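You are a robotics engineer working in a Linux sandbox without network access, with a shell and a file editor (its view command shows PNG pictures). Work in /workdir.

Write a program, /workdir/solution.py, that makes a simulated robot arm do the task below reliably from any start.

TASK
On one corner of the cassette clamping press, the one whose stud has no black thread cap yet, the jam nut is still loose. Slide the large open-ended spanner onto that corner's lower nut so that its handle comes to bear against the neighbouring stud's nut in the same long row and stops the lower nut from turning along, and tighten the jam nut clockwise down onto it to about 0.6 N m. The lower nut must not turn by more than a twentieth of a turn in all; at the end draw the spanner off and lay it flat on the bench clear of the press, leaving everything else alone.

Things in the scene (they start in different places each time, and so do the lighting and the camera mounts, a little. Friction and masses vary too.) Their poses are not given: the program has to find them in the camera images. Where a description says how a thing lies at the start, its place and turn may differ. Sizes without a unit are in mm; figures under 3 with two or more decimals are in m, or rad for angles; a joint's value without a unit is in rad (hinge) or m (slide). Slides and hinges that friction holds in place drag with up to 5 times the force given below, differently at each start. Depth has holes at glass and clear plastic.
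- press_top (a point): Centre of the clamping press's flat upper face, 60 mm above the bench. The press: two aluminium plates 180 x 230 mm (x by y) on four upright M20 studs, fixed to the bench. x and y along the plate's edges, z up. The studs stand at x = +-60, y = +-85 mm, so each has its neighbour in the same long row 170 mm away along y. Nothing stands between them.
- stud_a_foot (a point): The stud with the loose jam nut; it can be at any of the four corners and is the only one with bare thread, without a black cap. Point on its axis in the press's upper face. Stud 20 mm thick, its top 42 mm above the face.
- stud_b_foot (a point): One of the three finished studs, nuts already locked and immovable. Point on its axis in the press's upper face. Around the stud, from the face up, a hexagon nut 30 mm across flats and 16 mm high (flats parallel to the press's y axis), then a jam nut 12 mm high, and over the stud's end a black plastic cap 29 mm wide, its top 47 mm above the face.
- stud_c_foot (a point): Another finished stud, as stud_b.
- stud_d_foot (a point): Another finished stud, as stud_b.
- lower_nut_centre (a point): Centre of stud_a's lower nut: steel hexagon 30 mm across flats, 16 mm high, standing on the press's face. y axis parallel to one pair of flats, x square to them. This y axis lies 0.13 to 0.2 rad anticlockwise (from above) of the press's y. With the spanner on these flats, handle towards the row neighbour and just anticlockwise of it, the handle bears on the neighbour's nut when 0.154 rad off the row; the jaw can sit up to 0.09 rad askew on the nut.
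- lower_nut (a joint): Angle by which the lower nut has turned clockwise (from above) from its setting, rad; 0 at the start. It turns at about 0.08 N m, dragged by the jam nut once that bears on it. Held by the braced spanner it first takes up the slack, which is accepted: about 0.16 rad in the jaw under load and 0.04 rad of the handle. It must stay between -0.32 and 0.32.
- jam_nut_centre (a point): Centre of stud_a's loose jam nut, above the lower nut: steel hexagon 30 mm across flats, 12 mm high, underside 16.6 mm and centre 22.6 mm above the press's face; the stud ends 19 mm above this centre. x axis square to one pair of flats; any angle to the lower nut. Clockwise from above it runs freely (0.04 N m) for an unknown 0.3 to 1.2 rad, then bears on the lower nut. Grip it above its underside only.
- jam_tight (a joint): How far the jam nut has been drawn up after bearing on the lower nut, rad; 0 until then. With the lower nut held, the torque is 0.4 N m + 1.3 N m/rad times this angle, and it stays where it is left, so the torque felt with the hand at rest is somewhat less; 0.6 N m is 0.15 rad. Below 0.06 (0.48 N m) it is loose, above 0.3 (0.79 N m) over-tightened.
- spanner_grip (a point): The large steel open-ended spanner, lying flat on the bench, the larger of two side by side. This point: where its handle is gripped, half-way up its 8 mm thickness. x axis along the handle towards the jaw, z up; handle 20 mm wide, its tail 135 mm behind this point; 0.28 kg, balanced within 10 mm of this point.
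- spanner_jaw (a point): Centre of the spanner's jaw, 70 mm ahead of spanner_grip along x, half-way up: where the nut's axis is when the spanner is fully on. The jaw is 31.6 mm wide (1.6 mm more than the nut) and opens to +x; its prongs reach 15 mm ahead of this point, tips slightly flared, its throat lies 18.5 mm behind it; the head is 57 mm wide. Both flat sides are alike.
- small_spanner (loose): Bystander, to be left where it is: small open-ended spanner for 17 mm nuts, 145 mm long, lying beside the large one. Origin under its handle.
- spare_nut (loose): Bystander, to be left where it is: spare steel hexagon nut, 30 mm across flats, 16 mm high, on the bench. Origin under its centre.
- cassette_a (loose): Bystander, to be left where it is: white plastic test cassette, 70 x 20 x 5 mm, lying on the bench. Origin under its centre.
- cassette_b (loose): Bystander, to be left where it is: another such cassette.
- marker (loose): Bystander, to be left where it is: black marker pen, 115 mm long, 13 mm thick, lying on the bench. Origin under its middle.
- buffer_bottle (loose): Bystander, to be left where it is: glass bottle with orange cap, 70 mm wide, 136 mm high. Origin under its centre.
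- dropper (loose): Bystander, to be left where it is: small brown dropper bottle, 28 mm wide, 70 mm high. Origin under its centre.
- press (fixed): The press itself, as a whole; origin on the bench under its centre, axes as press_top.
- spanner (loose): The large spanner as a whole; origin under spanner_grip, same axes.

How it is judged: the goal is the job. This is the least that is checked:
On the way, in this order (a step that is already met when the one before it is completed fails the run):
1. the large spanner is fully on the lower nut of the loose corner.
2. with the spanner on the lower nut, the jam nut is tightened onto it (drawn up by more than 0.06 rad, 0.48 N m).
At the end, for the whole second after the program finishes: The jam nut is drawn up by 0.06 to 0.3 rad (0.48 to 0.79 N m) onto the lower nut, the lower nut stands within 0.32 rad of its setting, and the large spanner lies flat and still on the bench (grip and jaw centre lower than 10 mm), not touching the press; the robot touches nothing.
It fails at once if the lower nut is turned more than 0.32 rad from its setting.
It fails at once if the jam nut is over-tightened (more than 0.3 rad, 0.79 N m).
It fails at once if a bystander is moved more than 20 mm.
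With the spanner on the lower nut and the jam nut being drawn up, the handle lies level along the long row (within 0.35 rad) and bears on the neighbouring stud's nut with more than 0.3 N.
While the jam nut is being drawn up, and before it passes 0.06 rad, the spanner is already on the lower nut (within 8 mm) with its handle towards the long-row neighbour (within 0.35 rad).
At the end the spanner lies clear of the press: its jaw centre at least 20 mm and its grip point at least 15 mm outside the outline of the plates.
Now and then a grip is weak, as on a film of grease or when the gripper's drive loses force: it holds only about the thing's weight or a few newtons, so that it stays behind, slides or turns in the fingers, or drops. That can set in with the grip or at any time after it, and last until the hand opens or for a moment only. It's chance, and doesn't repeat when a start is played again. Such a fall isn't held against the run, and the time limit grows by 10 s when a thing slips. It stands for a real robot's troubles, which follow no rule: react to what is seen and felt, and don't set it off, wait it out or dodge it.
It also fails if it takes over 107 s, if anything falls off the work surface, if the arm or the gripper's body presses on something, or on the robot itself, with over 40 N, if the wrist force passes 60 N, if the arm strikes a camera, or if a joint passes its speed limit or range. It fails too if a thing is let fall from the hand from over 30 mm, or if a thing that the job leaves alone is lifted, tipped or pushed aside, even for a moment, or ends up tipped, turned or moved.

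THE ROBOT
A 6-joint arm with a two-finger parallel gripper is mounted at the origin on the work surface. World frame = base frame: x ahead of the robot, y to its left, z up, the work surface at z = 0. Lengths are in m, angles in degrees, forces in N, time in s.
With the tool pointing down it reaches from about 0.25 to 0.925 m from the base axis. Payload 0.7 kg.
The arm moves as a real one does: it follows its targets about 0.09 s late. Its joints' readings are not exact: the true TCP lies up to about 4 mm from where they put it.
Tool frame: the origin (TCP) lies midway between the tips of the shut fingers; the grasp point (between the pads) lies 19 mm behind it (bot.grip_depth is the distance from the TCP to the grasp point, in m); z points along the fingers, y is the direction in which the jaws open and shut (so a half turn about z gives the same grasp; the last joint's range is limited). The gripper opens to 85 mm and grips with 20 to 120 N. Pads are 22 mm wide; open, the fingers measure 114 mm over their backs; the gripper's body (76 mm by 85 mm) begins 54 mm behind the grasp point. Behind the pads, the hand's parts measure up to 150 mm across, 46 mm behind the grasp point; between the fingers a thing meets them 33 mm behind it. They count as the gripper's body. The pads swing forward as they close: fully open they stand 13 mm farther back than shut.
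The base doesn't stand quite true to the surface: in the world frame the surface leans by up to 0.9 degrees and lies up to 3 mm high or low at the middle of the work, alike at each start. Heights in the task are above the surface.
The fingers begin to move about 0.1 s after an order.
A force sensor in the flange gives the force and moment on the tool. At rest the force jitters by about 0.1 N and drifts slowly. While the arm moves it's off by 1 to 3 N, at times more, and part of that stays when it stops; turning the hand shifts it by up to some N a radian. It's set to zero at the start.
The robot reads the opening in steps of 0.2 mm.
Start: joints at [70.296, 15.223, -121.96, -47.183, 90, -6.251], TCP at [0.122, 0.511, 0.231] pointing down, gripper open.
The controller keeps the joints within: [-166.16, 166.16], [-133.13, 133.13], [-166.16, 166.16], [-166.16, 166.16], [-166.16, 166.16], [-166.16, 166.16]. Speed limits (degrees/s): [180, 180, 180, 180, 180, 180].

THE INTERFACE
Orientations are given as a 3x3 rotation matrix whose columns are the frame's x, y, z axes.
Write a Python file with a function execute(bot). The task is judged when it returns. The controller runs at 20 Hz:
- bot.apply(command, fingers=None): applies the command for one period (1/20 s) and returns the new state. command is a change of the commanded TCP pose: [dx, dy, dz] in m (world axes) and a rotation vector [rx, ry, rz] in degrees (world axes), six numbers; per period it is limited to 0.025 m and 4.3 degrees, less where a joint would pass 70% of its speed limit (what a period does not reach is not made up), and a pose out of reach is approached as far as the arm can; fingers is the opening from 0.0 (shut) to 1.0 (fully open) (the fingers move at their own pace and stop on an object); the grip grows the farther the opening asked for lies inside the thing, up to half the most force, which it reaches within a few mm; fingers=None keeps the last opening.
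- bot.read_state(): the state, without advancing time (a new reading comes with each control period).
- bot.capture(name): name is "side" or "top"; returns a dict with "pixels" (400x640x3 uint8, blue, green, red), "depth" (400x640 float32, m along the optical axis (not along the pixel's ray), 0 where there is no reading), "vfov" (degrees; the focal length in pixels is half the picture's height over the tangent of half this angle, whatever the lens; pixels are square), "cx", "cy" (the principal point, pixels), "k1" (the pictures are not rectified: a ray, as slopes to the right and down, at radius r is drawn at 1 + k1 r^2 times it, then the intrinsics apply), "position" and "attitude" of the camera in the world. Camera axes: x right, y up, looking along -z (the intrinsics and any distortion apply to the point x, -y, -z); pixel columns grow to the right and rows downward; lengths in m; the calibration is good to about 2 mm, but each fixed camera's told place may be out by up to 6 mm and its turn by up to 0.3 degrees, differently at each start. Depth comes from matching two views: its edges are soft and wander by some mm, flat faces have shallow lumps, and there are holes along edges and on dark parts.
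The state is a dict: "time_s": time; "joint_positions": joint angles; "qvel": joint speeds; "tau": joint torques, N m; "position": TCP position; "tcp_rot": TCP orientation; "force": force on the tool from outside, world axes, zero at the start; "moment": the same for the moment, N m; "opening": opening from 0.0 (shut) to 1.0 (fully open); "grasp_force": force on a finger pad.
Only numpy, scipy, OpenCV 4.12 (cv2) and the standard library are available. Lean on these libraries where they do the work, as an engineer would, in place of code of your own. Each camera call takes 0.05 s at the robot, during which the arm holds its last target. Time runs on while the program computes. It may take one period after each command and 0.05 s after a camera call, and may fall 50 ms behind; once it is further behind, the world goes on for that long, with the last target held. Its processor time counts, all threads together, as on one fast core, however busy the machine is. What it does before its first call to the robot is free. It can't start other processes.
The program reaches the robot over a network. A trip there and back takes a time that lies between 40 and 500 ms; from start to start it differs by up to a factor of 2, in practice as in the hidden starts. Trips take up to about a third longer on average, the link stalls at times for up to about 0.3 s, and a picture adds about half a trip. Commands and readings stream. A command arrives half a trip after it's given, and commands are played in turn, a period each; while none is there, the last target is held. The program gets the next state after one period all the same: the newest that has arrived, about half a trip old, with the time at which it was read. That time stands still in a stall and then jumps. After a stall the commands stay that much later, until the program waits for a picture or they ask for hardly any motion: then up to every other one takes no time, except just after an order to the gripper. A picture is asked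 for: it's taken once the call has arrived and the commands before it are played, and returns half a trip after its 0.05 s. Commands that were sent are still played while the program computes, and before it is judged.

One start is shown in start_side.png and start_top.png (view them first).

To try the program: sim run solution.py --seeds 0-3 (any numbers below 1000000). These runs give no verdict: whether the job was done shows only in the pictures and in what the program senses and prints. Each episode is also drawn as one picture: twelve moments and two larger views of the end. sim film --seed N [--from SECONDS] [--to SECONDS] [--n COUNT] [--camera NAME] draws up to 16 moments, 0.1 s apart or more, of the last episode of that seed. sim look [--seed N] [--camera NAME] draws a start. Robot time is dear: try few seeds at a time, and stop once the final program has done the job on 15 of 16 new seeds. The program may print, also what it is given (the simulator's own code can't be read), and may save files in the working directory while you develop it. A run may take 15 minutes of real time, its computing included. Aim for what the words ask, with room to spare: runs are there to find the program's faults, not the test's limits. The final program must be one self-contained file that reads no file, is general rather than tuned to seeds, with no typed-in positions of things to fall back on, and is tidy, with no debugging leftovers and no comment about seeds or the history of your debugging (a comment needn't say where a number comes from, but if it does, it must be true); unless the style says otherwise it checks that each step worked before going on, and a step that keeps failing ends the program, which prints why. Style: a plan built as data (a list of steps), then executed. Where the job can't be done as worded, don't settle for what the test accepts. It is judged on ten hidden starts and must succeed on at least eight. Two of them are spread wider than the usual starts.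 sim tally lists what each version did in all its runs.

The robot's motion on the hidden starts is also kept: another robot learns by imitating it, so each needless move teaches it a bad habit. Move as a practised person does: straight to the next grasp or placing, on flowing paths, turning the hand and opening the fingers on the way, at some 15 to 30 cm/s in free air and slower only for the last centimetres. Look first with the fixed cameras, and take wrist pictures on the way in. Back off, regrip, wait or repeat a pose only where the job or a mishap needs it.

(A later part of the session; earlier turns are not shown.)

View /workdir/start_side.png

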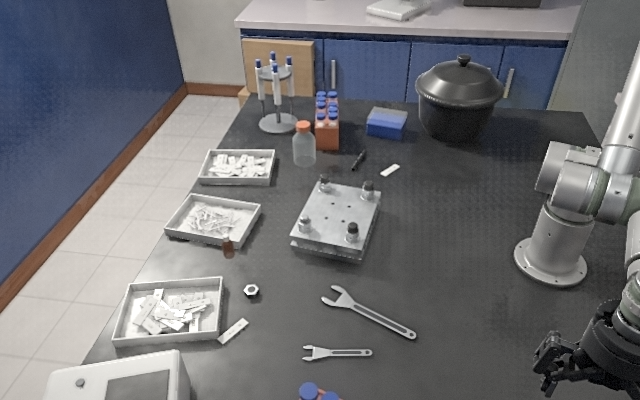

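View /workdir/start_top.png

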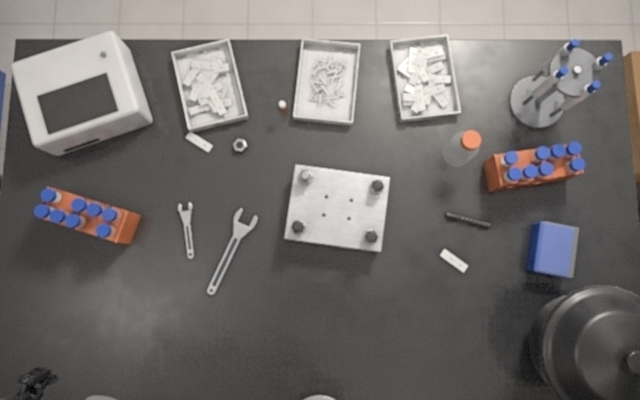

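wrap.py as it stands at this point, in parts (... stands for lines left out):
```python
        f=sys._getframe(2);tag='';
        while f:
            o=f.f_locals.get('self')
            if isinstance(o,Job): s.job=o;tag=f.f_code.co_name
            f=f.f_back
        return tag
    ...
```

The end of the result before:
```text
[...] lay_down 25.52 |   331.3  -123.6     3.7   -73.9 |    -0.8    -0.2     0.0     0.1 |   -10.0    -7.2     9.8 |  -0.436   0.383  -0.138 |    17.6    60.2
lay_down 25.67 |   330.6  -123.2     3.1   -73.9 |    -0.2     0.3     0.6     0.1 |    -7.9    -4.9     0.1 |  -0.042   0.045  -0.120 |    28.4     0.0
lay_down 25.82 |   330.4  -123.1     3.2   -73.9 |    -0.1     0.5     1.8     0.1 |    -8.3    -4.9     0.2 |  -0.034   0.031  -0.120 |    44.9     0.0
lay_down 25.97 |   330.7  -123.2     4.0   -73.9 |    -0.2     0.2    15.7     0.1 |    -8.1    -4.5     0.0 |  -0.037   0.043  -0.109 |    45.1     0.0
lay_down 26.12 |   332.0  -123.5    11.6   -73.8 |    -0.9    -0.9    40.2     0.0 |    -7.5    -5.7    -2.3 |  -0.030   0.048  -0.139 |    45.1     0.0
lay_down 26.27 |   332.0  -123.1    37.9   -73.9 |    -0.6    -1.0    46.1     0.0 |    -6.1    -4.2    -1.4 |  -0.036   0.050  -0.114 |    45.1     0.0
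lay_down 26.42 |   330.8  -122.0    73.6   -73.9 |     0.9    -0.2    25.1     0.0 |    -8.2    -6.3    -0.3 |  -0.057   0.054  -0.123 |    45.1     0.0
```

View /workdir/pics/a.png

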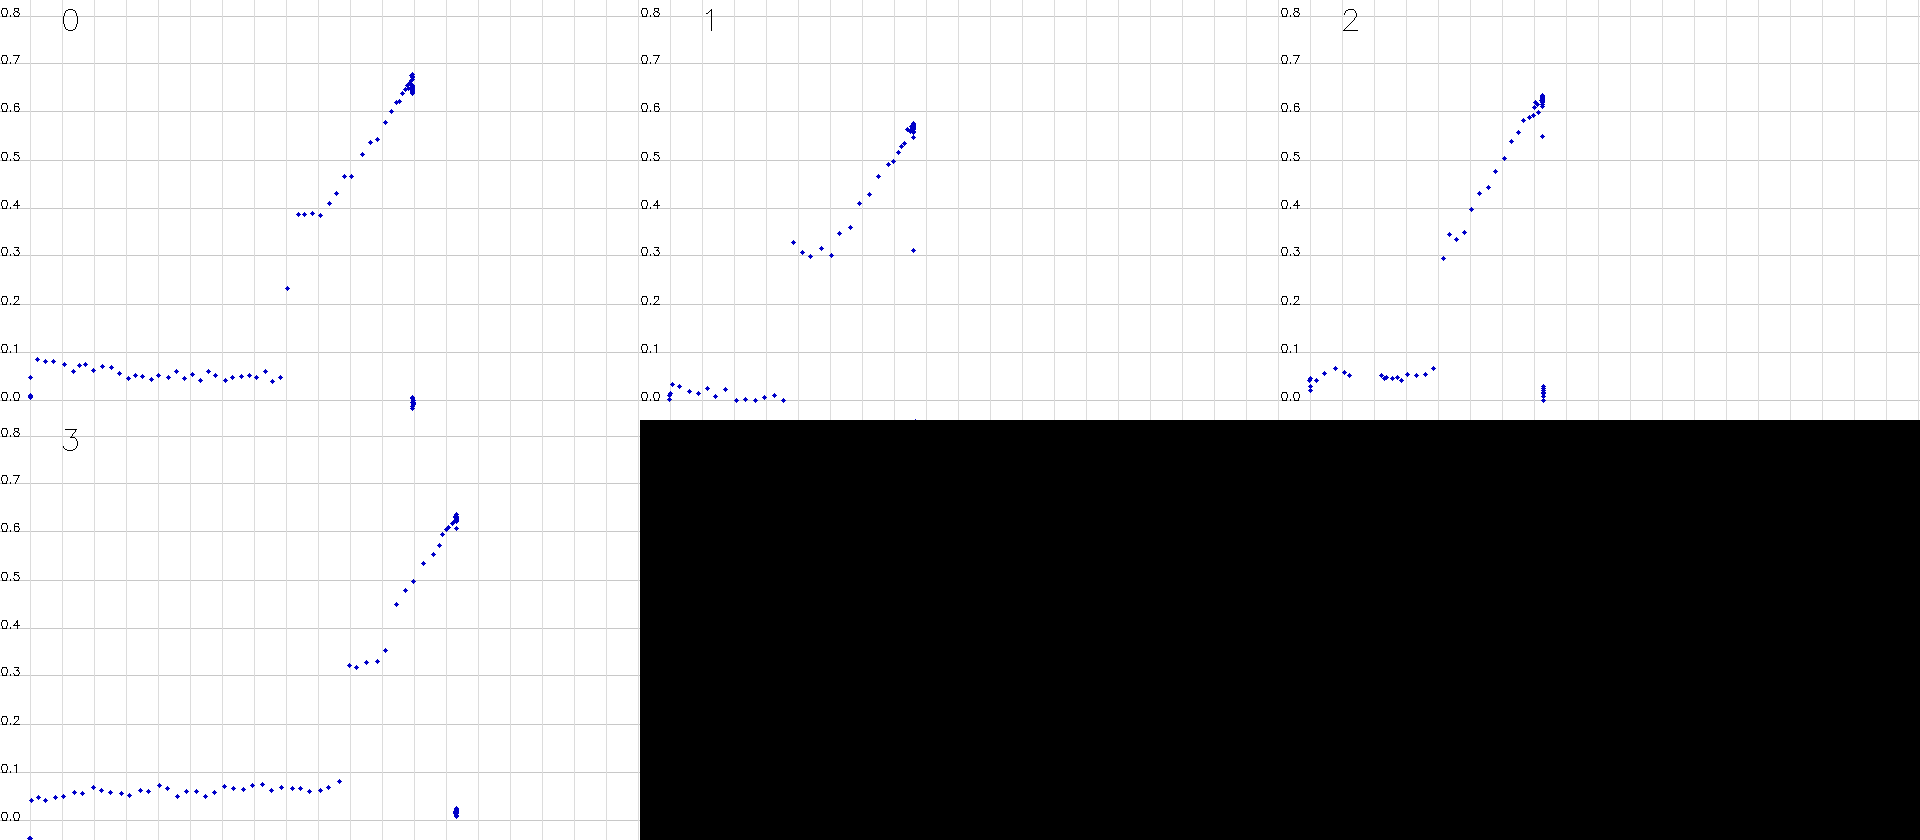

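```bash
cd /workdir; cat > an8.py <<'E'
from solution import *
import pickle,sys
np.set_printoptions(precision=1,suppress=True,linewidth=200)
class B:
    def __init__(s,r):s.r=r
    def capture(s,n):return s.r
ims=[]
for s in map(int,sys.argv[1:]):
    d=pickle.load(open(f'data/r{s}.pkl','rb'));j=d['job'];b=B(d['pics'][0][2]);c=Camera(b,'top');c.origin,c.axes=d['cam'];r=[]
    for tag,z,back,sw in(('sight_spanner',CAP_TOP+.018,.033,.2),('leave_on_nut',FACE+THICK,0,.16)):
        b.r=[p for p in d['pics'] if p[0]==tag][0][2];c.look();h=j['row']+sw;e=np.r_[j['stud']-(JAW+back)*unit(h),h]
        p,sc=SPANNER_TAIL.align(c,e,z,(22,14),cv2.MOTION_TRANSLATION)
        xy=grid((-.15,.1),(-.042,.042),MM);v=c.plan_view(place(p,xy),z)
        g=c.grey;c.grey=c.depth;dep=c.plan_view(place(p,xy),z);c.grey=g
        true=-((np.dstack([place(p,xy),np.full(xy.shape[:2],z)])-c.origin)@c.axes)[...,2]
        print(s,tag,round(sc,2),(true-dep)[42,20:240:10]*1e3)
        r.append(cv2.resize(v,None,fx=3,fy=3))
    ims.append(np.hstack(r))
cv2.imwrite('pics/a.png',np.vstack(ims).clip(0,255).astype(np.uint8))
E
python3 an8.py 0 1 2 3
```

View /workdir/pics/a.png

```text
0 sight_spanner 0.92 [ -32.2   -1.1    0.3    2.2   -0.2   -1.4    1.5   -0.5    4.5    1.6 1284.8  234.2  237.3  242.1  151.5  161.9  213.8  148.9  111.2  -67.5  -68.7  -61.7]
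0 leave_on_nut 0.93 [ -2.9  -4.2   1.4  -0.5   0.   -0.4   0.9   1.1   1.4  -0.  108.5  75.3 230.6 237.2 240.9 232.7 223.3 839.3  82.9 -16.6  34.3  23.7]
1 sight_spanner 0.95 [1057.5    3.2   -5.6   -4.4   -4.2   -0.6    9.9  560.4  413.9  250.   253.   252.9  241.8  230.6  221.2 1125.9    9.3    0.7 -100.2  -68.4  -67.   -69.5]
1 leave_on_nut 0.95 [ 915.9   -2.6   -5.1   -2.2   -3.6   -0.2  -81.9  675.   170.7  173.1  184.1  239.3  248.7  230.8  226.2  214.7 1210.1   -1.5    0.1   16.2   30.3   16.7]
2 sight_spanner 0.97 [ 35.1   2.5  -0.6  -0.2  -0.1  -0.8   3.2   1.3 -18.2 162.9 722.7 223.  242.4 251.  252.6 252.8 386.5 348.5 -68.5 -62.8 -62.1 -52.3]
2 leave_on_nut 0.94 [-217.3   -2.2   -5.2    1.1   -0.5    0.9   -0.1   -0.4  -11.1   76.3  167.   198.3  251.5  247.5  209.2  248.5  230.6  139.6  903.5   18.7   33.1   30.1]
3 sight_spanner 0.96 [  -0.7    3.4   -0.6    1.1    8.1    2.   -31.3   -0.3    6.8  929.4  220.5  237.3  235.2  236.7  238.2  237.1  235.2  189.2  158.4 1246.2  -63.   -36.6]
3 leave_on_nut 0.95 [  -9.8   -2.6   -0.7   -0.1   -5.1   -6.1   -3.6   -1.1   -4.6   -4.5 1177.9  220.8  232.5  237.3  236.9  235.1  232.1  203.9  157.   364.1   32.2   30.2]
```

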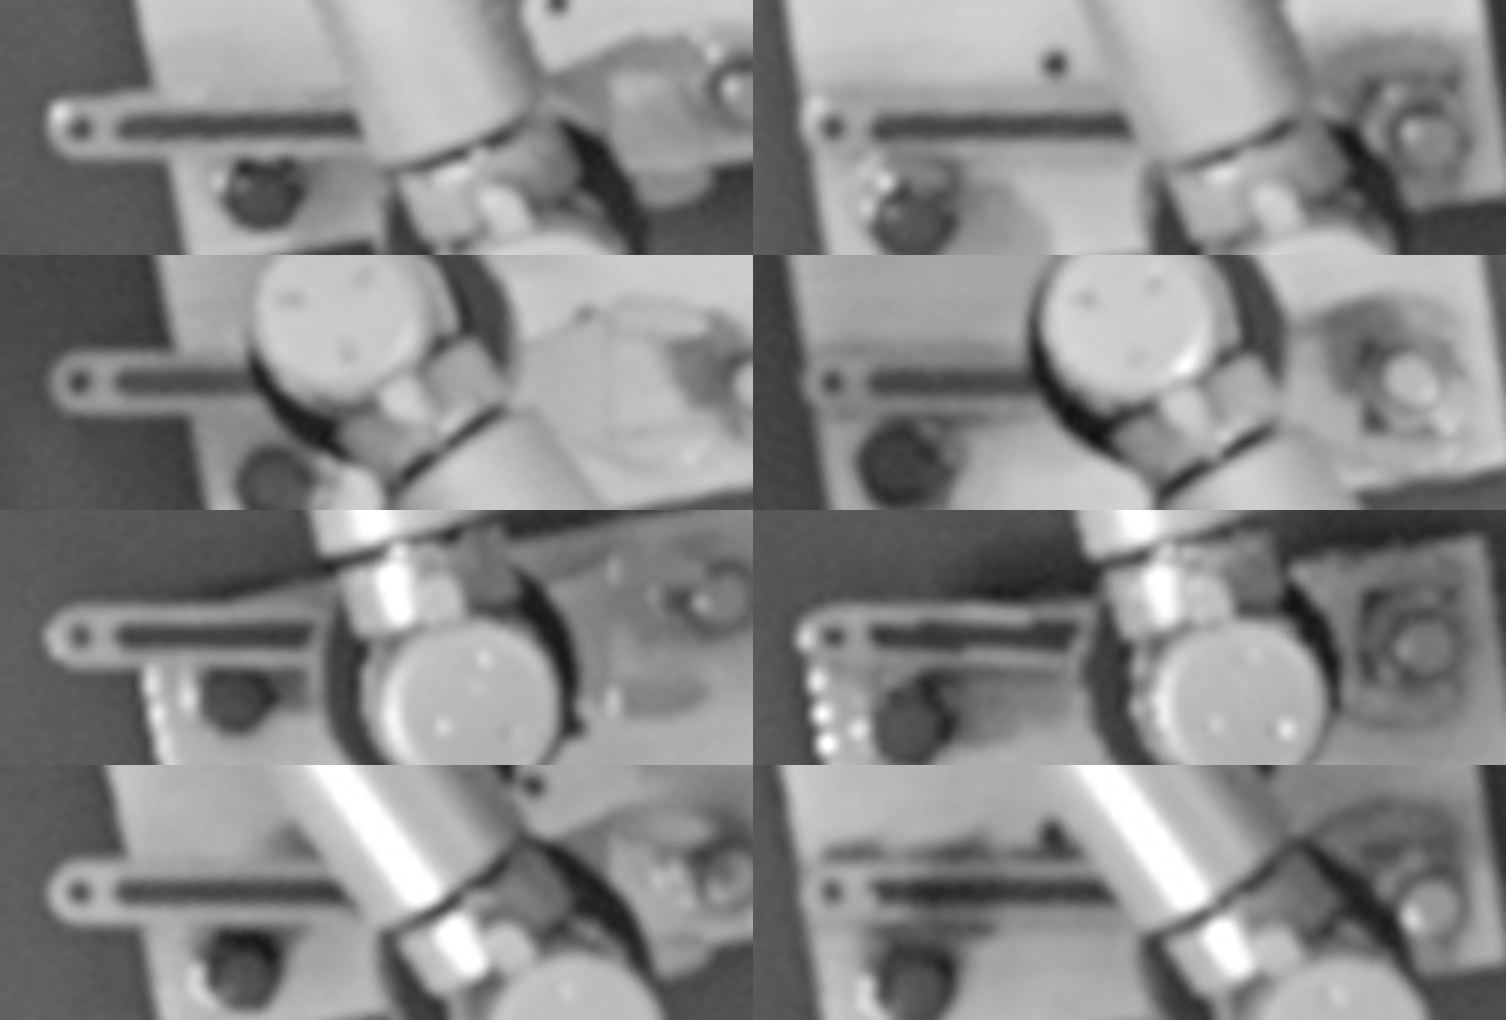

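```bash
cd /workdir; python3 - <<'E'
s=open('solution.py').read()
head=s[:s.index("# ---------------------------------------------------------------- moving and feeling")]
def rep(a,b):
    global head
    assert a in head,a
    head=head.replace(a,b)
rep('''TAIL = np.array([-100 * MM, 0])       # the part of the handle that shows from above beside the hand
''','''SLOT = (-111 * MM, 13.5 * MM)         # ends of the dark groove along the handle
''')
rep('''CARRY_Z = 0.14
''','''CARRY_Z = 0.14
OVER_STUDS = CAP_TOP + 10 * MM
''')
rep('SLIDE_GAP = 2.5 * MM ','SLIDE_GAP = 3 * MM   ')
rep('''SWING_CLEAR, SWING_ENTER, SWING_SEAT = 0.2, 0.175, 0.162    # handle off the row
TORQUE, TORQUE_KNEE, TORQUE_PER_RAD = 0.61, 0.4, 1.3
''','''SWING_CLEAR, SWING_ENTER, SWING_BEAR = 0.2, 0.175, 0.154    # angle of the handle off the row
TORQUE, TORQUE_FREE, TORQUE_KNEE, TORQUE_PER_RAD = 0.61, 0.045, 0.4, 1.3
ATTEMPTS = 3
''')
rep('''    def plan_view(self, xy, z):
        """The picture's grey values at a grid of points on the level z."""
        q = (np.dstack([xy, np.broadcast_to(z, xy.shape[:2])]) - self.origin) @ self.axes
        slopes = q[..., :2] * [1, -1] / -q[..., 2:]
        pixels = np.float32(self.centre + self.focal * slopes * self.stretch(slopes))
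        return cv2.remap(self.grey, pixels, None, cv2.INTER_CUBIC, borderMode=cv2.BORDER_REPLICATE)
''','''    def project(self, xy, z):
        """Pixels and depths of a grid of points on the level z."""
        q = (np.dstack([xy, np.broadcast_to(z, xy.shape[:2])]) - self.origin) @ self.axes
        slopes = q[..., :2] * [1, -1] / -q[..., 2:]
        return np.float32(self.centre + self.focal * slopes * self.stretch(slopes)), -q[..., 2]

    def plan_view(self, xy, z):
        return cv2.remap(self.grey, self.project(xy, z)[0], None, cv2.INTER_CUBIC,
                         borderMode=cv2.BORDER_REPLICATE)

    def heights(self, xy, z):
        """Height of what is seen in the direction of each point; masked where depth has holes."""
        pixels, depth = self.project(xy, z)
        seen = np.ma.masked_equal(cv2.remap(self.depth, pixels, None, cv2.INTER_NEAREST), 0)
        return self.origin[2] + (z - self.origin[2]) * seen / depth
''')
rep('''    """The light and dark of a flat thing, at 1 mm a pixel, and the part of it that is relied on."""

    def __init__(self, xs, ys, paint, trusted=None):''','''    """The light and dark of a flat thing, at 1 mm a pixel."""

    def __init__(self, xs, ys, paint):''')
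rep('''        self.mask = np.uint8(trusted(self.xy) if trusted else np.ones_like(self.shade))
''','')
rep('''motion=cv2.MOTION_EUCLIDEAN):
        """The best match within reach (mm) of a pose, and its correlation."""
''','''mask=None, turn=True):
        """The best match within reach (mm) of a pose, and its correlation."""
        motion = cv2.MOTION_EUCLIDEAN if turn else cv2.MOTION_TRANSLATION
''')
head=head.replace('mask=self.mask','mask=mask').replace('self.mask, 1)','mask, 1)')
rep('''            pose = compose(pose, compose(corner, compose(inverse(warp), inverse(corner))))
        return pose, score
''','''            pose = compose(pose, compose(corner, compose(inverse(warp), inverse(corner))))
        return pose, score

    def search(self, camera, xs, ys, z, step, model):
        """Rough poses at which a filter, drawn like this pattern, answers most; the best first."""
        xy = grid(xs, ys, step)
        seen = band_pass(np.log(camera.plan_view(xy, z).clip(0) + 20), 0.5, 2.5).clip(-0.25, 0.25)
        radius = round(0.144 / step) * step
        window = grid((-radius, radius), (-radius, radius), step)
        peaks = []
        for angle in np.radians(np.arange(0, 360, 5)):
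            lookup = np.float32((place(np.r_[0, 0, -angle], window) - self.xy[0, 0]) / MM)
            response = cv2.filter2D(seen, -1, cv2.remap(model, lookup, None, cv2.INTER_LINEAR))
            _, peak, _, (col, row) = cv2.minMaxLoc(response)
            peaks.append((peak, *xy[row, col], angle))
        return np.array(sorted(peaks, reverse=True))[:, 1:]
''')
rep('''    x, y = xy[..., 0] / MM, xy[..., 1] / MM
    slot, eye = (abs(y) < 4) & (x > -111) & (x < 13.5), np.hypot(x + 124, y) < 3.8
''','''    x, y = xy[..., 0], xy[..., 1]
    slot = (abs(y) < 4 * MM) & (x > SLOT[0]) & (x < SLOT[1])
    eye = np.hypot(x + 124 * MM, y) < 3.8 * MM
''')
rep('''def handle_between(start, end):
    return lambda xy: (abs(xy[..., 1]) < 7.5 * MM) & (xy[..., 0] > start) & (xy[..., 0] < end)


''','')
rep('''SPANNER_TAIL = Pattern((-0.15, -0.06), (-0.02, 0.02), paint_spanner, handle_between(-0.132, -0.08))
''','''MARKINGS = Pattern((-0.15, 0.05), (-0.02, 0.02), paint_spanner)


def markings_up_to(end):
    """Mask of the handle's inside from the tail to x = end, which looks the same on any background."""
    x, y = MARKINGS.xy[..., 0], MARKINGS.xy[..., 1]
    return np.uint8((abs(y) < 7.5 * MM) & (x > -0.132) & (x < end))
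''')
rep("(3, 3), cv2.MOTION_TRANSLATION)","(3, 3), turn=False)")
a=head.index("def find_spanner(camera)");b=head.index("class Clutter")
head=head[:a]+'''def find_on_bench(camera):
    """The spanner by its bright outline on the dark bench: its pose and how well it matches."""
    rough = SPANNER.search(camera, *WORKSPACE, THICK, 4 * MM, band_pass(SPANNER.shade, 2.8, 10))
    return max((SPANNER.align(camera, pose, THICK) for pose in rough[:4]), key=lambda match: match[1])


def find_at_press(camera, press):
    """The spanner by its markings, on or against the press: its pose and how well it matches."""
    mask = markings_up_to(0.035)
    xs, ys = press[:2, None] + [-0.25, 0.25]
    rough = MARKINGS.search(camera, xs, ys, FACE, 2.5 * MM, band_pass(MARKINGS.shade, 2, 6) * mask)[:6]
    reversed_too = [compose(pose, end) for pose in rough for end in (np.zeros(3), np.r_[sum(SLOT), 0, np.pi])]
    return max((MARKINGS.align(camera, pose, FACE + THICK, (10, 4), mask) for pose in reversed_too),
               key=lambda match: match[1])


def handle_profile(camera, spanner, z, xs):
    """Places along the handle, and the height of what is seen on its middle line there."""
    strip = grid(xs, (-4 * MM, 4 * MM), 2 * MM)
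    return strip[0, :, 0], np.ma.median(camera.heights(place(spanner, strip), z), axis=0)


def find_tail(camera, expected, z):
    """The spanner's place from the tail that shows beside the hand; None if it is not there or not level."""
    pose, score = MARKINGS.align(camera, expected, z, (22, 14), markings_up_to(-0.095), turn=False)
    xs, heights = handle_profile(camera, pose, z, (-0.126, 0))
    hidden = xs[(heights > z + 0.06).filled(False)]
    end = max(hidden.min(initial=0) - 15 * MM, -0.1)
    if score < 0.7 or not abs(np.ma.median(heights[xs < min(end, -0.08)]) - z) < 9 * MM:
        return None
    pose, score = MARKINGS.align(camera, pose, z, (2, 2), markings_up_to(end), turn=False)
    return pose if score > 0.7 else None


'''+head[b:]
rep("grid((0.15, 0.85), (-0.45, 0.6), self.STEP)","grid(*WORKSPACE, self.STEP)")
rep("PERIOD = 0.05\n","PERIOD = 0.05\nWORKSPACE = ((0.15, 0.85), (-0.45, 0.6))\n")
rep("from scipy.spatial.transform import Rotation\n","from scipy.spatial.transform import Rotation\nfrom scipy.stats import siegelslopes\n")
a=head.index("    def free_beside");b=head.index("    def resting_place")
head=head[:a]+head[b:]
tail='''# ---------------------------------------------------------------- moving and feeling

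class Arm:
    """Streams hand poses in the bench frame and keeps the latest readings in the same frame."""

    def __init__(self, bot, start, lean, bench_z):
        self.bot, self.lean, self.bench_z = bot, lean, bench_z
        self.target = np.zeros(4)
        self.read(start)
        self.target, self.attitude = self.pose.copy(), start["tcp_rot"]
        self.wrenches = deque([self.wrench], maxlen=4)

    def read(self, state):
        x_axis = self.lean.T @ state["tcp_rot"][:, 0]
        heading = self.target[3] + wrap(np.arctan2(x_axis[1], x_axis[0]) - self.target[3])
        self.pose = np.r_[self.lean.T @ state["position"] - [0, 0, self.bench_z], heading]
        self.wrench = np.r_[self.lean.T @ state["force"], self.lean.T @ state["moment"]]
        self.opening, self.squeeze = state["opening"] * STROKE, state["grasp_force"]

    def send(self, target, opening=None):
        c, s = unit(target[3])
        attitude = self.lean @ np.array([[c, s, 0], [s, -c, 0], [0, 0, -1]])
        change = np.r_[self.lean @ (target - self.target)[:3],
                       Rotation.from_matrix(attitude @ self.attitude.T).as_rotvec(degrees=True)]
        self.target, self.attitude = np.array(target), attitude
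        self.read(self.bot.apply(change, None if opening is None else opening / STROKE))
        self.wrenches.append(self.wrench)

    def hold(self, seconds, opening=None, until=lambda: False):
        """Stay put, at most for a time; whether the condition came true."""
        for _ in range(round(seconds / PERIOD)):
            self.send(self.target, opening)
            if until():
                return True
        return False

    def felt(self):
        return np.mean(self.wrenches, 0)

    def side_force(self, zero):
        """Level force at the fingertips, taken from the moments, which drift less than the forces."""
        return np.array([zero[4] - self.wrench[4], self.wrench[3] - zero[3]]) / SENSOR_TO_TIP

    def glide(self, *legs, opening=None, carrying=False, blend=0.45):
        """Follow (pose, speed) legs in one movement, with the corners rounded and soft ends."""
        steps, previous = [], self.target
        for pose, speed in legs:
            change = pose - previous
            seconds = max(np.linalg.norm(change[:3]) / speed, abs(change[3]) / TURN_RATE)
            count = max(int(np.ceil(seconds / PERIOD)), 1)
            steps += [change / count] * count
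            previous = pose
        window = np.hanning(round(blend / PERIOD) + 2)[1:-1]
        for step in np.apply_along_axis(np.convolve, 0, np.array(steps), window / window.sum()):
            self.send(self.target + step, opening)
            if carrying and not self.has_handle():
                for share in (0.7, 0.4, 0.2):
                    self.send(self.target + share * step)
                raise Mishap("the spanner slipped out of the fingers")

    def has_handle(self):
        return abs(self.opening - HANDLE) < 5 * MM

    def touch_down(self, travel):
        """Sink until something is felt; the height of the touch, or None if there was none.

        The target never leads the latest reading by much, which bounds the force whatever the delay.
        """
        start, zero = self.target[2], self.felt()[2]
        for _ in range(round(10 / PERIOD)):
            z = max(self.target[2] - 0.012 * PERIOD, min(self.pose[2], start) - 1.9 * MM)
            self.send(at_height(self.target, min(z, self.target[2])))
            if self.pose[2] > start + 2 * MM:
                zero = self.felt()[2]
            if self.wrench[2] - zero > 5:
                return self.pose[2]
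            if self.pose[2] < start - travel:
                break
        return None

    def rezero_height(self, error):
        self.bench_z += error
        self.target[2] -= error
        self.pose[2] -= error


def wrist_allows(pose):
    """Whether the last joint can give the hand this heading at this place."""
    base_turn = np.arctan2(pose[1], pose[0]) - np.arcsin(WRIST_OFFSET / np.hypot(pose[0], pose[1]))
    return abs(base_turn - pose[-1]) < WRIST_RANGE


def equivalents(pose, period):
    """The same flat pose turned by whole periods, as far as the wrist allows."""
    turned = [np.r_[pose[:2], wrap(pose[2], period) + k * period] for k in range(-2, 3)]
    return [p for p in turned if wrist_allows(p)]


# ---------------------------------------------------------------- the job

class Job:
    """What is known about the scene, and the actions that the plan is made of."""

    def __init__(self, bot):
        self.bot, self.start, self.arm = bot, bot.read_state(), None
        self.spanner = None         # where it lies, when it is not in the hand
        self.spanner_z = 0.0        # height of its underside at the grip point
        self.awkward = False        # it lies, or is held, in a way that will not do for sliding it on
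        self.in_hand = None         # its pose in the hand
        self.level_known = False    # the surface under it has just been touched
        self.torque = 0.0           # the most that the jam nut has been given
        self.tight = False

    # ---- geometry

    def on_nut(self, swing, back=0.0, aside=0.0):
        """The spanner's pose with its handle `swing` off the row and its jaw `back` from the stud."""
        return compose(np.r_[self.stud, self.row + swing], np.r_[-JAW - back, aside, 0])

    def hand_for(self, spanner, z, near_heading=None):
        """The hand pose that puts the held spanner at a pose, its underside at z."""
        hand = compose(spanner, inverse(self.in_hand))
        near = self.arm.target[3] if near_heading is None else near_heading
        return np.r_[hand[:2], z + TIP_GAP, near + wrap(hand[2] - near)]

    def held_at(self, hand):
        return compose(flat(hand), self.in_hand)

    def at_rest(self):
        """Whether the spanner lies flat on the bench, clear of the press and of everything else."""
        body = place(self.spanner, OUTLINE)
        outside = (abs(place(inverse(self.press), np.r_[body, [self.spanner[:2]]])) - PLATE).max(1)
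        return self.spanner_z == 0 and outside.min() > 15 * MM and self.clutter.room(body).min() > 0

    def finger_room(self, grip, opening):
        """How far the open fingers would stay from the studs, or from the things on the bench."""
        pads = grid((-0.011, 0.011), (opening / 2, opening / 2 + FINGER), 3.6 * MM).reshape(-1, 2)
        pads = place(grip, np.r_[pads, -pads])
        if self.spanner_z > FACE - 10 * MM:
            return np.linalg.norm(pads[:, None] - place(self.press, STUDS), axis=-1).min() - 18 * MM
        return self.clutter.room(pads).min()

    def choose_grip(self):
        """A grip on the handle and an opening that leave the fingers room; at the balance point if possible."""
        choices = [(np.r_[GRIP + along * MM, 0, 0], opening * MM)
                   for along in (0, -15, -30, -45, -60) for opening in (42, 33)]
        return max(choices, key=lambda c: min(self.finger_room(compose(self.spanner, c[0]), c[1]), 6 * MM))

    def lift_off(self, z):
        """Legs that take the spanner up to z, first drawing the jaw off a nut if it is round one."""
        spanner, low = self.held_at(self.arm.target), self.spanner_z + SLIDE_GAP
        studs = place(inverse(spanner), place(self.press, STUDS)) - [JAW, 0]
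        ahead = studs[np.argmin(np.linalg.norm(studs, axis=1))]
        if self.spanner_z < FACE - 10 * MM or np.linalg.norm(ahead) > STAND_OFF - 2 * MM:
            return [(self.hand_for(spanner, z), FAST)]
        loose = compose(spanner, np.r_[-2 * MM, 0, 0])
        off = compose(spanner, np.r_[min(ahead[0] - 20 * MM, -2 * MM), 0, 0])
        clear = compose(spanner, np.r_[ahead[0] - STAND_OFF - 2 * MM, 0, 0])
        if np.linalg.norm(clear - self.on_nut(SWING_BEAR, STAND_OFF, 0), np.inf) < 0.02:
            clear = self.on_nut(SWING_CLEAR, STAND_OFF + 2 * MM)
        return [(self.hand_for(loose, low + MM), 0.03), (self.hand_for(off, low + MM), 0.06),
                (self.hand_for(clear, low + MM), 0.07), (self.hand_for(clear, low + 8 * MM), 0.07),
                (self.hand_for(clear, z), 0.2)]

    # ---- looking

    def survey(self):
        self.top, self.side = Camera(self.bot, "top"), Camera(self.bot, "side")
        seen, score = find_on_bench(self.top)
        if score < 0.65:
            raise Mishap("the large spanner is not in view")
        # Each camera is a few mm out; half-way between their two opinions is nearer the truth.
        other, score = SPANNER.align(self.side, seen, THICK, (22, 22))
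        other = other if score > 0.65 else seen
        self.spanner = (seen + other) / 2
        self.top.shift(compose(self.spanner, inverse(seen)))
        self.side.shift(compose(self.spanner, inverse(other)))
        self.press = find_press(self.top)
        corner = find_bare_stud(self.top, self.press)
        self.stud = place(self.press, corner)
        self.row = self.press[2] + np.sign(corner[1]) * np.pi / 2
        self.clutter = Clutter(self.top, self.spanner)
        bench = (self.top.bench + self.side.bench) / 2
        level = bench @ np.r_[(self.spanner[:2] + self.press[:2]) / 2, 1]
        bench_z = bench[2] - level + np.clip(level, -3 * MM, 3 * MM)
        self.arm = Arm(self.bot, self.start, lean_of(bench), bench_z)
        self.lookout = self.arm.target

    def sight_spanner(self):
        """See the held spanner with the camera that saw the press, so that the camera's error drops out."""
        arm = self.arm
        self.top.look()
        arm.read(self.bot.read_state())
        expected = self.held_at(arm.pose)
        seen = find_tail(self.top, expected, arm.pose[2] - TIP_GAP + THICK)
        if seen is None:
            raise Mishap("the spanner does not sit level in the hand")
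        # The camera's offset shows directly across the handle; along it, it adds to the shift in the
        # hand that the same offset caused when the spanner was picked.
        error = seen[:2] - expected[:2]
        along, across = unit(expected[2]), unit(expected[2] + np.pi / 2)
        rows = np.array([across, along - unit(self.spanner[2])])
        offset = np.linalg.solve(rows.T @ rows + 0.1 * np.eye(2), rows.T @ [error @ across, error @ along])
        correction = -np.r_[across * (error @ across) + along * (offset @ along), 0]
        self.top.shift(correction)
        self.stud, self.press = self.stud + correction[:2], self.press + correction
        self.in_hand = compose(inverse(flat(arm.pose)), seen + correction)

    def find_spanner_again(self):
        """Move out of the top camera's view and see where the spanner has got to."""
        arm = self.arm
        arm.glide((at_height(arm.target, max(arm.target[2], CARRY_Z)), FAST), (self.lookout, FAST))
        self.top.look()
        self.spanner, score = find_on_bench(self.top)
        z = 0.0
        if score < 0.8:
            other, other_score = find_at_press(self.top, self.press)
            if other_score > max(score, 0.6):
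                self.spanner, z = other, FACE
            elif score < 0.6:
                raise Mishap("the spanner is not in view")
        xs, heights = handle_profile(self.top, self.spanner, z + THICK, (-0.12, 0.04))
        slope, grip_top = siegelslopes(heights.compressed(), xs[~np.ma.getmaskarray(heights)])
        self.awkward = abs(slope) > 0.08 or abs(grip_top - THICK - z) > 9 * MM
        self.spanner_z = max(grip_top - THICK, MM) if self.awkward else z
        if self.awkward:
            sight_line = self.spanner[:2] - self.top.origin[:2]
            self.spanner[:2] -= sight_line * (self.spanner_z - z) / (self.top.origin[2] - z)
        self.level_known = False

    # ---- handling the spanner

    def pick_spanner(self):
        arm, z = self.arm, self.spanner_z
        where, opening = self.choose_grip()
        grip = compose(self.spanner, where)
        goal = grip if self.tight else self.on_nut(SWING_CLEAR, STAND_OFF)
        grip, self.press_heading = min(
            ((g, h[2]) for g in equivalents(grip, np.pi)
             for h in equivalents(goal + [0, 0, g[2] - grip[2]], 2 * np.pi)),
            key=lambda way: abs(way[0][2] - arm.target[3]) + 2 * abs(way[1] - way[0][2]))
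        above = OVER_STUDS + 10 * MM if z else 0.1
        legs = [(at_height(arm.target, OVER_STUDS), 0.15)] if arm.target[2] < OVER_STUDS else []
        arm.glide(*legs, (at_height(grip, above), FAST), (at_height(grip, z + 25 * MM), 0.17),
                  (at_height(grip, z + (TIP_GAP if self.level_known else 2.5 * MM)), 0.08), opening=opening)
        if self.awkward:
            arm.touch_down(8 * MM)
        elif not self.level_known:
            touch = arm.touch_down(15 * MM)
            if touch is None:
                raise Mishap("the fingers did not meet the surface under the spanner")
            arm.rezero_height(touch + pad_setback(opening) - z)
            arm.glide((at_height(grip, z + TIP_GAP), NEAR), blend=0.15)
        self.in_hand = compose(inverse(grip), self.spanner)
        self.awkward |= where[0] < GRIP
        arm.hold(2.0, 0.0, until=lambda: arm.opening < HANDLE + MM and arm.squeeze > 20)
        if not arm.has_handle():
            raise Mishap(f"the fingers closed to {arm.opening / MM:.0f} mm, not on the handle")

    def carry_to_press(self):
        if self.awkward:
            self.arm.glide(*self.lift_off(CARRY_Z), carrying=True)
            raise Mishap("the spanner has to be taken afresh from the bench")
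        hover = self.hand_for(self.on_nut(SWING_CLEAR, STAND_OFF), OVER_STUDS, self.press_heading)
        self.arm.glide(*self.lift_off(CARRY_Z), (hover, FAST), carrying=True, blend=0.5)
        self.arm.hold(0.15)

    def slide_on(self):
        """Come down behind the nut and push the jaw on, giving way sideways, until the throat meets it."""
        arm, z, entry = self.arm, FACE + SLIDE_GAP, 26 * MM
        clear = self.on_nut(SWING_CLEAR, STAND_OFF)
        arm.glide((self.hand_for(clear, CAP_TOP), NEAR), (self.hand_for(clear, z + 10 * MM), NEAR),
                  (self.hand_for(self.on_nut(SWING_ENTER, STAND_OFF - 2 * MM), z), 0.05),
                  (self.hand_for(self.on_nut(SWING_ENTER, entry), z), 0.025), carrying=True, blend=0.35)
        along, across = unit(self.row + SWING_ENTER), unit(self.row + SWING_ENTER + np.pi / 2)
        back, aside, zero, balks = entry, 0.0, arm.felt(), 0
        for _ in range(round(12 / PERIOD)):
            gap = (self.stud - place(self.held_at(arm.pose), [JAW, 0])) @ along
            force = arm.side_force(zero)
            resistance = -force @ along
            aside += force @ across * 0.6 * MM * PERIOD
            if gap < 2.5 * MM and (resistance > 1.5 or gap < -1.5 * MM):
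                self.spanner = self.on_nut(SWING_BEAR, gap + 0.6 * MM, aside)
                return
            if resistance > 10:
                balks += 1
                aside += np.sign(arm.wrench[5] - zero[5]) * 1.2 * MM
                back = gap + 2 * MM
                arm.glide((self.hand_for(self.on_nut(SWING_ENTER, back, aside), z), 0.03), blend=0.2)
                arm.hold(1.0, until=lambda: -arm.side_force(zero) @ along < 3)
            if balks > 4 or abs(aside) > 8 * MM or not arm.has_handle():
                break
            # The target leads the reading by less where the prongs or the throat may meet the nut.
            free = gap < 16 * MM and resistance < 2
            limit = max(gap - 8 * MM, min(gap - 2.2 * MM, 0)) if free else min(gap, entry) - 4 * MM
            back = min(back, max(back - 0.025 * PERIOD, limit))
            swing = np.interp(back, [0, 15 * MM], [SWING_BEAR + 0.005, SWING_ENTER])
            arm.send(self.hand_for(self.on_nut(swing, back, aside), z))
        raise Mishap("the jaw does not go onto the nut")

    def leave_on_nut(self):
        """Set the spanner down with its handle against the neighbour's nut, let go, and see that it is on."""
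        arm = self.arm
        arm.glide((self.hand_for(self.spanner, FACE + SLIDE_GAP - MM), NEAR), blend=0.1)
        touch = arm.touch_down(6 * MM)
        if touch is None:
            raise Mishap("the spanner did not meet the press")
        arm.rezero_height(touch - FACE - TIP_GAP)
        arm.send(at_height(arm.target, FACE + TIP_GAP), 36 * MM)
        arm.hold(0.2)
        self.in_hand, self.spanner_z, self.level_known = None, FACE, True
        self.top.look()
        seat = self.on_nut(SWING_BEAR)
        seen = find_tail(self.top, seat, FACE + THICK)
        if seen is None or (abs(place(inverse(seat), seen[:2])) > [3 * MM, 6 * MM]).any():
            raise Mishap("the spanner is not fully on the nut")

    def carry_to_bench(self):
        lift = self.lift_off(OVER_STUDS + 10 * MM if self.level_known else CARRY_Z)
        top = lift[-1][0]
        rest = self.hand_for(self.clutter.resting_place(self.held_at(top)), top[2])
        low = [(at_height(rest, 0.1), FAST)] if self.awkward else [(at_height(rest, 0.03), FAST)]
        self.arm.glide(*lift, (rest, FAST), *low, (at_height(rest, TIP_GAP + 3 * MM), 0.05 if self.awkward else 0.08),
                       carrying=True, blend=0.4)

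    def lay_down(self):
        arm = self.arm
        touch = arm.touch_down(10 * MM)
        self.spanner, self.spanner_z, self.in_hand = self.held_at(arm.target), 0.0, None
        arm.send(at_height(arm.target, arm.pose[2] if touch is None else touch), 36 * MM)
        arm.hold(0.25)
        arm.glide((at_height(arm.target, 0.09), FAST))

    def check_rest(self):
        self.side.look()
        self.spanner, score = SPANNER.align(self.side, self.spanner, THICK, (20, 20))
        if score < 0.65 or not self.at_rest():
            raise Mishap("the spanner is not where it was laid")

    def let_go(self):
        """Empty the hand: a spanner that is still aloft is first laid on the bench, level or not."""
        arm = self.arm
        arm.hold(0.3)
        if self.in_hand is not None and arm.has_handle() and arm.target[2] > FACE + 15 * MM:
            rest = self.hand_for(self.clutter.resting_place(self.held_at(arm.target)), 0.21)
            arm.glide((at_height(arm.target, rest[2]), FAST), (rest, FAST), (at_height(rest, 0.1), FAST),
                      (at_height(rest, TIP_GAP + 3 * MM), 0.05))
            self.lay_down()
        else:
            arm.hold(0.3, max(arm.opening + 4 * MM, 33 * MM))
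        self.in_hand = None

    # ---- the jam nut

    def grip_jam_nut(self):
        """Close along the handle's line, where the stud's place is least sure, and give way to the nut."""
        arm, opening = self.arm, 52 * MM
        grip = max(equivalents(np.r_[self.stud, self.row + SWING_BEAR + np.pi / 2], np.pi),
                   key=lambda g: wrist_allows(g - [0, 0, LONGEST_STROKE]) - abs(g[2] - arm.target[3]) / 100)
        low = at_height(grip, JAM_UNDERSIDE + 2.5 * MM)
        if np.linalg.norm(arm.target[:2] - grip[:2]) > 10 * MM:
            arm.glide((at_height(arm.target, OVER_STUDS), 0.17), (at_height(grip, OVER_STUDS), FAST),
                      (low, 0.08), opening=opening)
        else:
            arm.glide((np.r_[arm.target[:2], low[2:]], NEAR), opening=opening)
        arm.hold(1.0, until=lambda: (abs(arm.pose - arm.target) < [1, 1, 2.5 * MM, 0.03]).all())
        self.zero = arm.felt()
        for _ in range(round(1.6 / PERIOD)):
            opening -= 0.03 * PERIOD
            arm.send(self.yielded(arm.target), opening)
            if arm.squeeze > 40:
                break
        if not 24 * MM < arm.opening < 36 * MM:
            raise Mishap(f"the fingers closed to {arm.opening / MM:.0f} mm, not on the jam nut")

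    def yielded(self, target):
        """A target moved a little the way that the nut pushes the fingers."""
        lift = np.clip(self.arm.wrench[2] - self.zero[2] - 3, 0, 15) * (target[2] < JAM_UNDERSIDE + 4 * MM)
        return target + np.r_[self.arm.side_force(self.zero) * 0.3, lift * 0.15, 0] * MM * PERIOD

    def tighten(self):
        """Turn clockwise, the target never farther ahead of the reading than the missing torque allows."""
        arm, start = self.arm, self.arm.target[3]
        zero, recent, peak = self.zero[5], deque(maxlen=3), 0.0
        trouble = "the jam nut turns too slowly"
        for _ in range(round(20 / PERIOD)):
            turned = start - arm.pose[3]
            recent.append(arm.wrench[5] - zero)
            peak = max(peak, np.median(recent))
            if peak > TORQUE - 0.015:
                trouble = None
                break
            if turned > LONGEST_STROKE or not wrist_allows(arm.target) or not 24 * MM < arm.opening < 38 * MM:
                trouble = "the fingers slip on the jam nut"
                break
            if peak < 0.18:
                # The sensor's zero wanders as the wrist turns; the free run shows by how much.
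                wander = 0.01 + 0.08 * max(turned, 0)
                zero += 0.2 * (np.median(recent) - TORQUE_FREE)
                zero = np.clip(zero, self.zero[5] - wander, self.zero[5] + wander)
            lead = (TORQUE + 0.01 - max(peak, self.torque, TORQUE_KNEE)) / TORQUE_PER_RAD
            heading = np.clip(arm.pose[3] - max(lead, 0.02), arm.target[3] - 0.7 * PERIOD, arm.target[3])
            arm.send(self.yielded(np.r_[arm.target[:3], heading]), 0.0)
        arm.hold(0.1)
        loaded = max(arm.felt()[5], zero + peak)
        arm.hold(1.5, 46 * MM, until=lambda: arm.opening > 38 * MM)
        arm.hold(0.1)
        self.torque = max(self.torque, loaded - np.mean(list(arm.wrenches)[-3:], 0)[5])
        self.tight = self.torque > TORQUE - 0.08
        if not self.tight:
            raise Mishap(trouble or "the jam nut is not tight yet")
        print(f"jam nut tightened to {self.torque:.2f} N m")


# ---------------------------------------------------------------- the plan

# After a mishap, the actions in `mend` are carried out and the plan goes on from the step `resume`.
Step = namedtuple("Step", "name action mend resume skip", defaults=[lambda job: False])
FIND_AGAIN = (Job.let_go, Job.find_spanner_again)

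PLAN = [
    Step("survey", Job.survey, (), "survey"),
    Step("pick the spanner", Job.pick_spanner, FIND_AGAIN, "pick the spanner"),
    Step("carry it to the press", Job.carry_to_press, FIND_AGAIN, "pick the spanner"),
    Step("sight it", Job.sight_spanner, FIND_AGAIN, "pick the spanner"),
    Step("slide it on", Job.slide_on, FIND_AGAIN, "pick the spanner"),
    Step("leave it on the nut", Job.leave_on_nut, FIND_AGAIN, "pick the spanner"),
    Step("grip the jam nut", Job.grip_jam_nut, (), "grip the jam nut"),
    Step("tighten", Job.tighten, (), "grip the jam nut"),
    Step("take the spanner again", Job.pick_spanner, FIND_AGAIN, "take the spanner again", Job.put_away),
    Step("draw it off", Job.carry_to_bench, FIND_AGAIN, "take the spanner again", Job.put_away),
    Step("lay it down", Job.lay_down, FIND_AGAIN, "take the spanner again", Job.put_away),
    Step("check it", Job.check_rest, FIND_AGAIN, "take the spanner again", Job.seen_put_away),
]


def execute(bot):
    job, names, failures = Job(bot), [step.name for step in PLAN], Counter()
    index = 0
    while index < len(PLAN):
        step = PLAN[index]
        try:
            if not step.skip(job):
                step.action(job)
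            index += 1
        except Mishap as mishap:
            print(f"{step.name}: {mishap}")
            failures[step.name] += 1
            try:
                for action in step.mend:
                    action(job)
            except Mishap as second:
                print(f"giving up: {second}")
                return
            if failures[step.name] > ATTEMPTS:
                print(f"giving up: '{step.name}' keeps failing")
                return
            index = names.index(step.resume)
    print("done")
'''
s=head+tail
s=s.replace("GRIP = np.array([-3 * MM, 0, 0])      #","GRIP = -3 * MM                        #")
s=s.replace("WRIST_RANGE = np.radians(155)","WRIST_OFFSET, WRIST_RANGE = 57 * MM, np.radians(155)")
s=s.replace("ATTEMPTS = 3","LONGEST_STROKE = 2.2                  # free run, slack, drawing up, and the nut settling in the fingers\nATTEMPTS = 3")
# finishing: one flag instead of two predicates
s=s.replace(', Job.put_away),','),').replace(', Job.seen_put_away),','),')
s=s.replace('Step = namedtuple("Step", "name action mend resume skip", defaults=[lambda job: False])','Step = namedtuple("Step", "name action mend resume")')
s=s.replace('''            if not step.skip(job):
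                step.action(job)
''','''            step.action(job)
''').replace("while index < len(PLAN):","while index < len(PLAN) and not job.finished:")
s=s.replace("        self.level_known = False\n\n    # ---- handling","        self.level_known = False\n        self.finished = self.tight and self.at_rest()\n\n    # ---- handling")
s=s.replace("        self.tight = False\n","        self.tight = self.finished = False\n")
s=s.replace("if failures[step.name] > ATTEMPTS:","if failures[step.name] > ATTEMPTS and not job.finished:")
s=s.replace('''        if np.linalg.norm(clear - self.on_nut(SWING_BEAR, STAND_OFF, 0), np.inf) < 0.02:
''','''        if np.linalg.norm(clear[:2] - self.on_nut(SWING_BEAR, STAND_OFF)[:2]) < 8 * MM:
''')
open('solution.py','w').write(s)
w=open('wrap.py').read()
w=w.replace("if isinstance(o,Job): s.job=o;tag=f.f_code.co_name","if isinstance(o,Job): s.job=o;tag=f.f_code.co_name")
w+='''
_ft=find_tail
def find_tail(c,e,z):
    r=_ft(c,e,z)
    print('tail',None if r is None else place(inverse(e),r[:2])*1e3,end=' ')
    return r
'''
open('wrap.py','w').write(w)
E
bash go.sh 4-11; python3 tq.py 4 5 6 7 8 9 10 11
```

```text
seed 4: ran (84.37 s, 1.44 s of it while the program computed)
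  peaks (forces smoothed over 0.04 s; joint_speed as a share of its limit): {'wrist_N': 18.15, 'joint_speed': 0.44}
  printed:
    [0.8 pick_spanner] [5.8 carry_to_press] tail [-0.31  0.34] [8.2 slide_on] [10.9 leave_on_nut] leave it on the nut: the spanner did not meet the press
    [21.0 let_go] [21.6 find_spanner_again] [25.6 pick_spanner] [30.7 carry_to_press] tail [-1.37 -0.22] [32.9 slide_on] [35.7 leave_on_nut] leave it on the nut: the spanner did not meet the press
    [45.8 let_go] [46.4 find_spanner_again] [50.4 pick_spanner] [55.6 carry_to_press] tail [-1.51 -0.06] [57.8 slide_on] [60.5 leave_on_nut] tail [ 0.45 -0.89] [68.5 grip_jam_nut] [72.1 tighten] jam nut tightened to 0.77 N m
    [76.5 pick_spanner] [78.4 carry_to_bench] [81.2 lay_down] done
    key 343027
seed 5: ran (114.8 s, 2.96 s of it while the program computed)
  peaks (forces smoothed over 0.04 s; joint_speed as a share of its limit): {'wrist_N': 24.14, 'joint_speed': 0.28}
  printed:
    [0.8 pick_spanner] [5.7 carry_to_press] tail [ 3.21 -0.15] [8.4 slide_on] [11.3 leave_on_nut] leave it on the nut: the spanner did not meet the press
    [21.4 let_go] [22.0 find_spanner_again] [26.1 pick_spanner] [31.5 carry_to_press] tail [-1.34 -1.51] [33.6 slide_on] [36.5 leave_on_nut] leave it on the nut: the spanner did not meet the press
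    [46.6 let_go] [47.2 find_spanner_again] [51.4 pick_spanner] [56.8 carry_to_press] carry it to the press: the spanner slipped out of the fingers
    [58.0 let_go] [58.6 find_spanner_again] [62.9 pick_spanner] [68.3 carry_to_press] tail [-1.35  0.21] [70.2 slide_on] [73.1 leave_on_nut] leave it on the nut: the spanner did not meet the press
    [83.2 let_go] [83.8 find_spanner_again] [88.0 pick_spanner] [93.5 carry_to_press] tail [-1.34 -0.08] [95.7 slide_on] [98.6 leave_on_nut] leave it on the nut: the spanner did not meet the press
    [108.7 let_go] [109.3 find_spanner_again] giving up: 'leave it on the nut' keeps failing
    key 352083
seed 6: ran (82.64 s, 1.36 s of it while the program computed)
  peaks (forces smoothed over 0.04 s; joint_speed as a share of its limit): {'wrist_N': 30.95, 'joint_speed': 0.44}
  printed:
    [0.9 pick_spanner] [6.2 carry_to_press] tail [-2.64  0.46] [9.4 slide_on] [12.7 leave_on_nut] leave it on the nut: the spanner did not meet the press
    [22.8 let_go] [23.4 find_spanner_again] [27.6 pick_spanner] [33.8 carry_to_press] tail [-1.01 -0.45] [36.1 slide_on] [39.4 leave_on_nut] leave it on the nut: the spanner did not meet the press
    [49.4 let_go] [50.0 find_spanner_again] [54.3 pick_spanner] [60.1 carry_to_press] tail [-0.9   0.01] [62.4 slide_on] [65.6 leave_on_nut] tail [0.33 0.68] [67.4 grip_jam_nut] [71.2 tighten] jam nut tightened to 0.56 N m
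    [73.8 pick_spanner] [76.0 carry_to_bench] [79.1 lay_down] done
    key 379217
seed 7: ran (27.96 s, 0.31 s of it while the program computed)
  peaks (forces smoothed over 0.04 s; joint_speed as a share of its limit): {'wrist_N': 21.45, 'joint_speed': 0.51}
  printed:
    [0.8 pick_spanner] [5.8 carry_to_press] tail [-0.84 -2.94] [8.1 slide_on] [10.8 leave_on_nut] tail [ 0.26 -1.03] [13.2 grip_jam_nut] [16.9 tighten] jam nut tightened to 0.62 N m
    [20.2 pick_spanner] [22.2 carry_to_bench] [25.0 lay_down] done
    key 339020
seed 8: ran (33.04 s, 0.31 s of it while the program computed)
  peaks (forces smoothed over 0.04 s; joint_speed as a share of its limit): {'wrist_N': 21.5, 'joint_speed': 0.55}
  printed:
    [1.0 pick_spanner] [6.5 carry_to_press] tail [-9.97  3.58] [9.9 slide_on] [14.2 leave_on_nut] tail [0.88 0.33] [16.9 grip_jam_nut] [20.7 tighten] jam nut tightened to 0.59 N m
    [24.4 pick_spanner] [26.4 carry_to_bench] [29.7 lay_down] done
    key 374019
seed 9: ran (29.11 s, 0.31 s of it while the program computed)
  peaks (forces smoothed over 0.04 s; joint_speed as a share of its limit): {'wrist_N': 32.32, 'joint_speed': 0.55}
  printed:
    [0.9 pick_spanner] [5.8 carry_to_press] tail [3.66 7.43] [8.8 slide_on] [12.3 leave_on_nut] tail [ 0.81 -0.54] [13.7 grip_jam_nut] [17.3 tighten] jam nut tightened to 0.64 N m
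    [20.9 pick_spanner] [22.8 carry_to_bench] [25.9 lay_down] done
    key 352319
seed 10: ran (28.05 s, 0.33 s of it while the program computed)
  peaks (forces smoothed over 0.04 s; joint_speed as a share of its limit): {'wrist_N': 26.28, 'joint_speed': 0.52}
  printed:
    [0.8 pick_spanner] [5.9 carry_to_press] tail [-6.18  1.53] [8.8 slide_on] [12.0 leave_on_nut] tail [ 0.29 -0.02] [13.3 grip_jam_nut] [16.9 tighten] jam nut tightened to 0.68 N m
    [19.3 pick_spanner] [21.4 carry_to_bench] [24.6 lay_down] done
    key 378685
seed 11: ran (27.81 s, 0.31 s of it while the program computed)
  peaks (forces smoothed over 0.04 s; joint_speed as a share of its limit): {'wrist_N': 30.7, 'joint_speed': 0.53}
  printed:
    [0.9 pick_spanner] [6.1 carry_to_press] tail [-1.57  2.63] [8.7 slide_on] [11.7 leave_on_nut] tail [0.15 0.21] [13.1 grip_jam_nut] [16.7 tighten] jam nut tightened to 0.62 N m
    [19.9 pick_spanner] [21.9 carry_to_bench] [24.6 lay_down] done
    key 348839
seed 4 drawn, picture: /workdir/pics/film_36_4.png
seed 5 drawn, picture: /workdir/pics/film_36_5.png
seed 6 drawn, picture: /workdir/pics/film_36_6.png
seed 7 drawn, picture: /workdir/pics/film_36_7.png
seed 8 drawn, picture: /workdir/pics/film_36_8.png
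seed 9 drawn, picture: /workdir/pics/film_36_9.png
seed 10 drawn, picture: /workdir/pics/film_36_10.png
seed 11 drawn, picture: /workdir/pics/film_36_11.png
8 run
4 slope 0.028 zero pred -0.076 after -0.085 peak 0.797 turned 1.70 open 28.4-28.4
6 slope -0.085 zero pred 0.168 after 0.207 peak 0.584 turned 0.85 open 31.2-31.2
7 slope 0.014 zero pred -0.037 after -0.064 peak 0.621 turned 1.45 open 28.2-28.2
8 slope 0.077 zero pred -0.174 after -0.034 peak 0.598 turned 1.24 open 29.4-29.1
9 slope -0.056 zero pred 0.159 after 0.092 peak 0.644 turned 1.46 open 28.2-28.2
10 slope 0.063 zero pred -0.048 after -0.020 peak 0.676 turned 0.93 open 31.5-31.5
11 slope -0.016 zero pred 0.042 after 0.014 peak 0.642 turned 1.26 open 29.8-29.6
```

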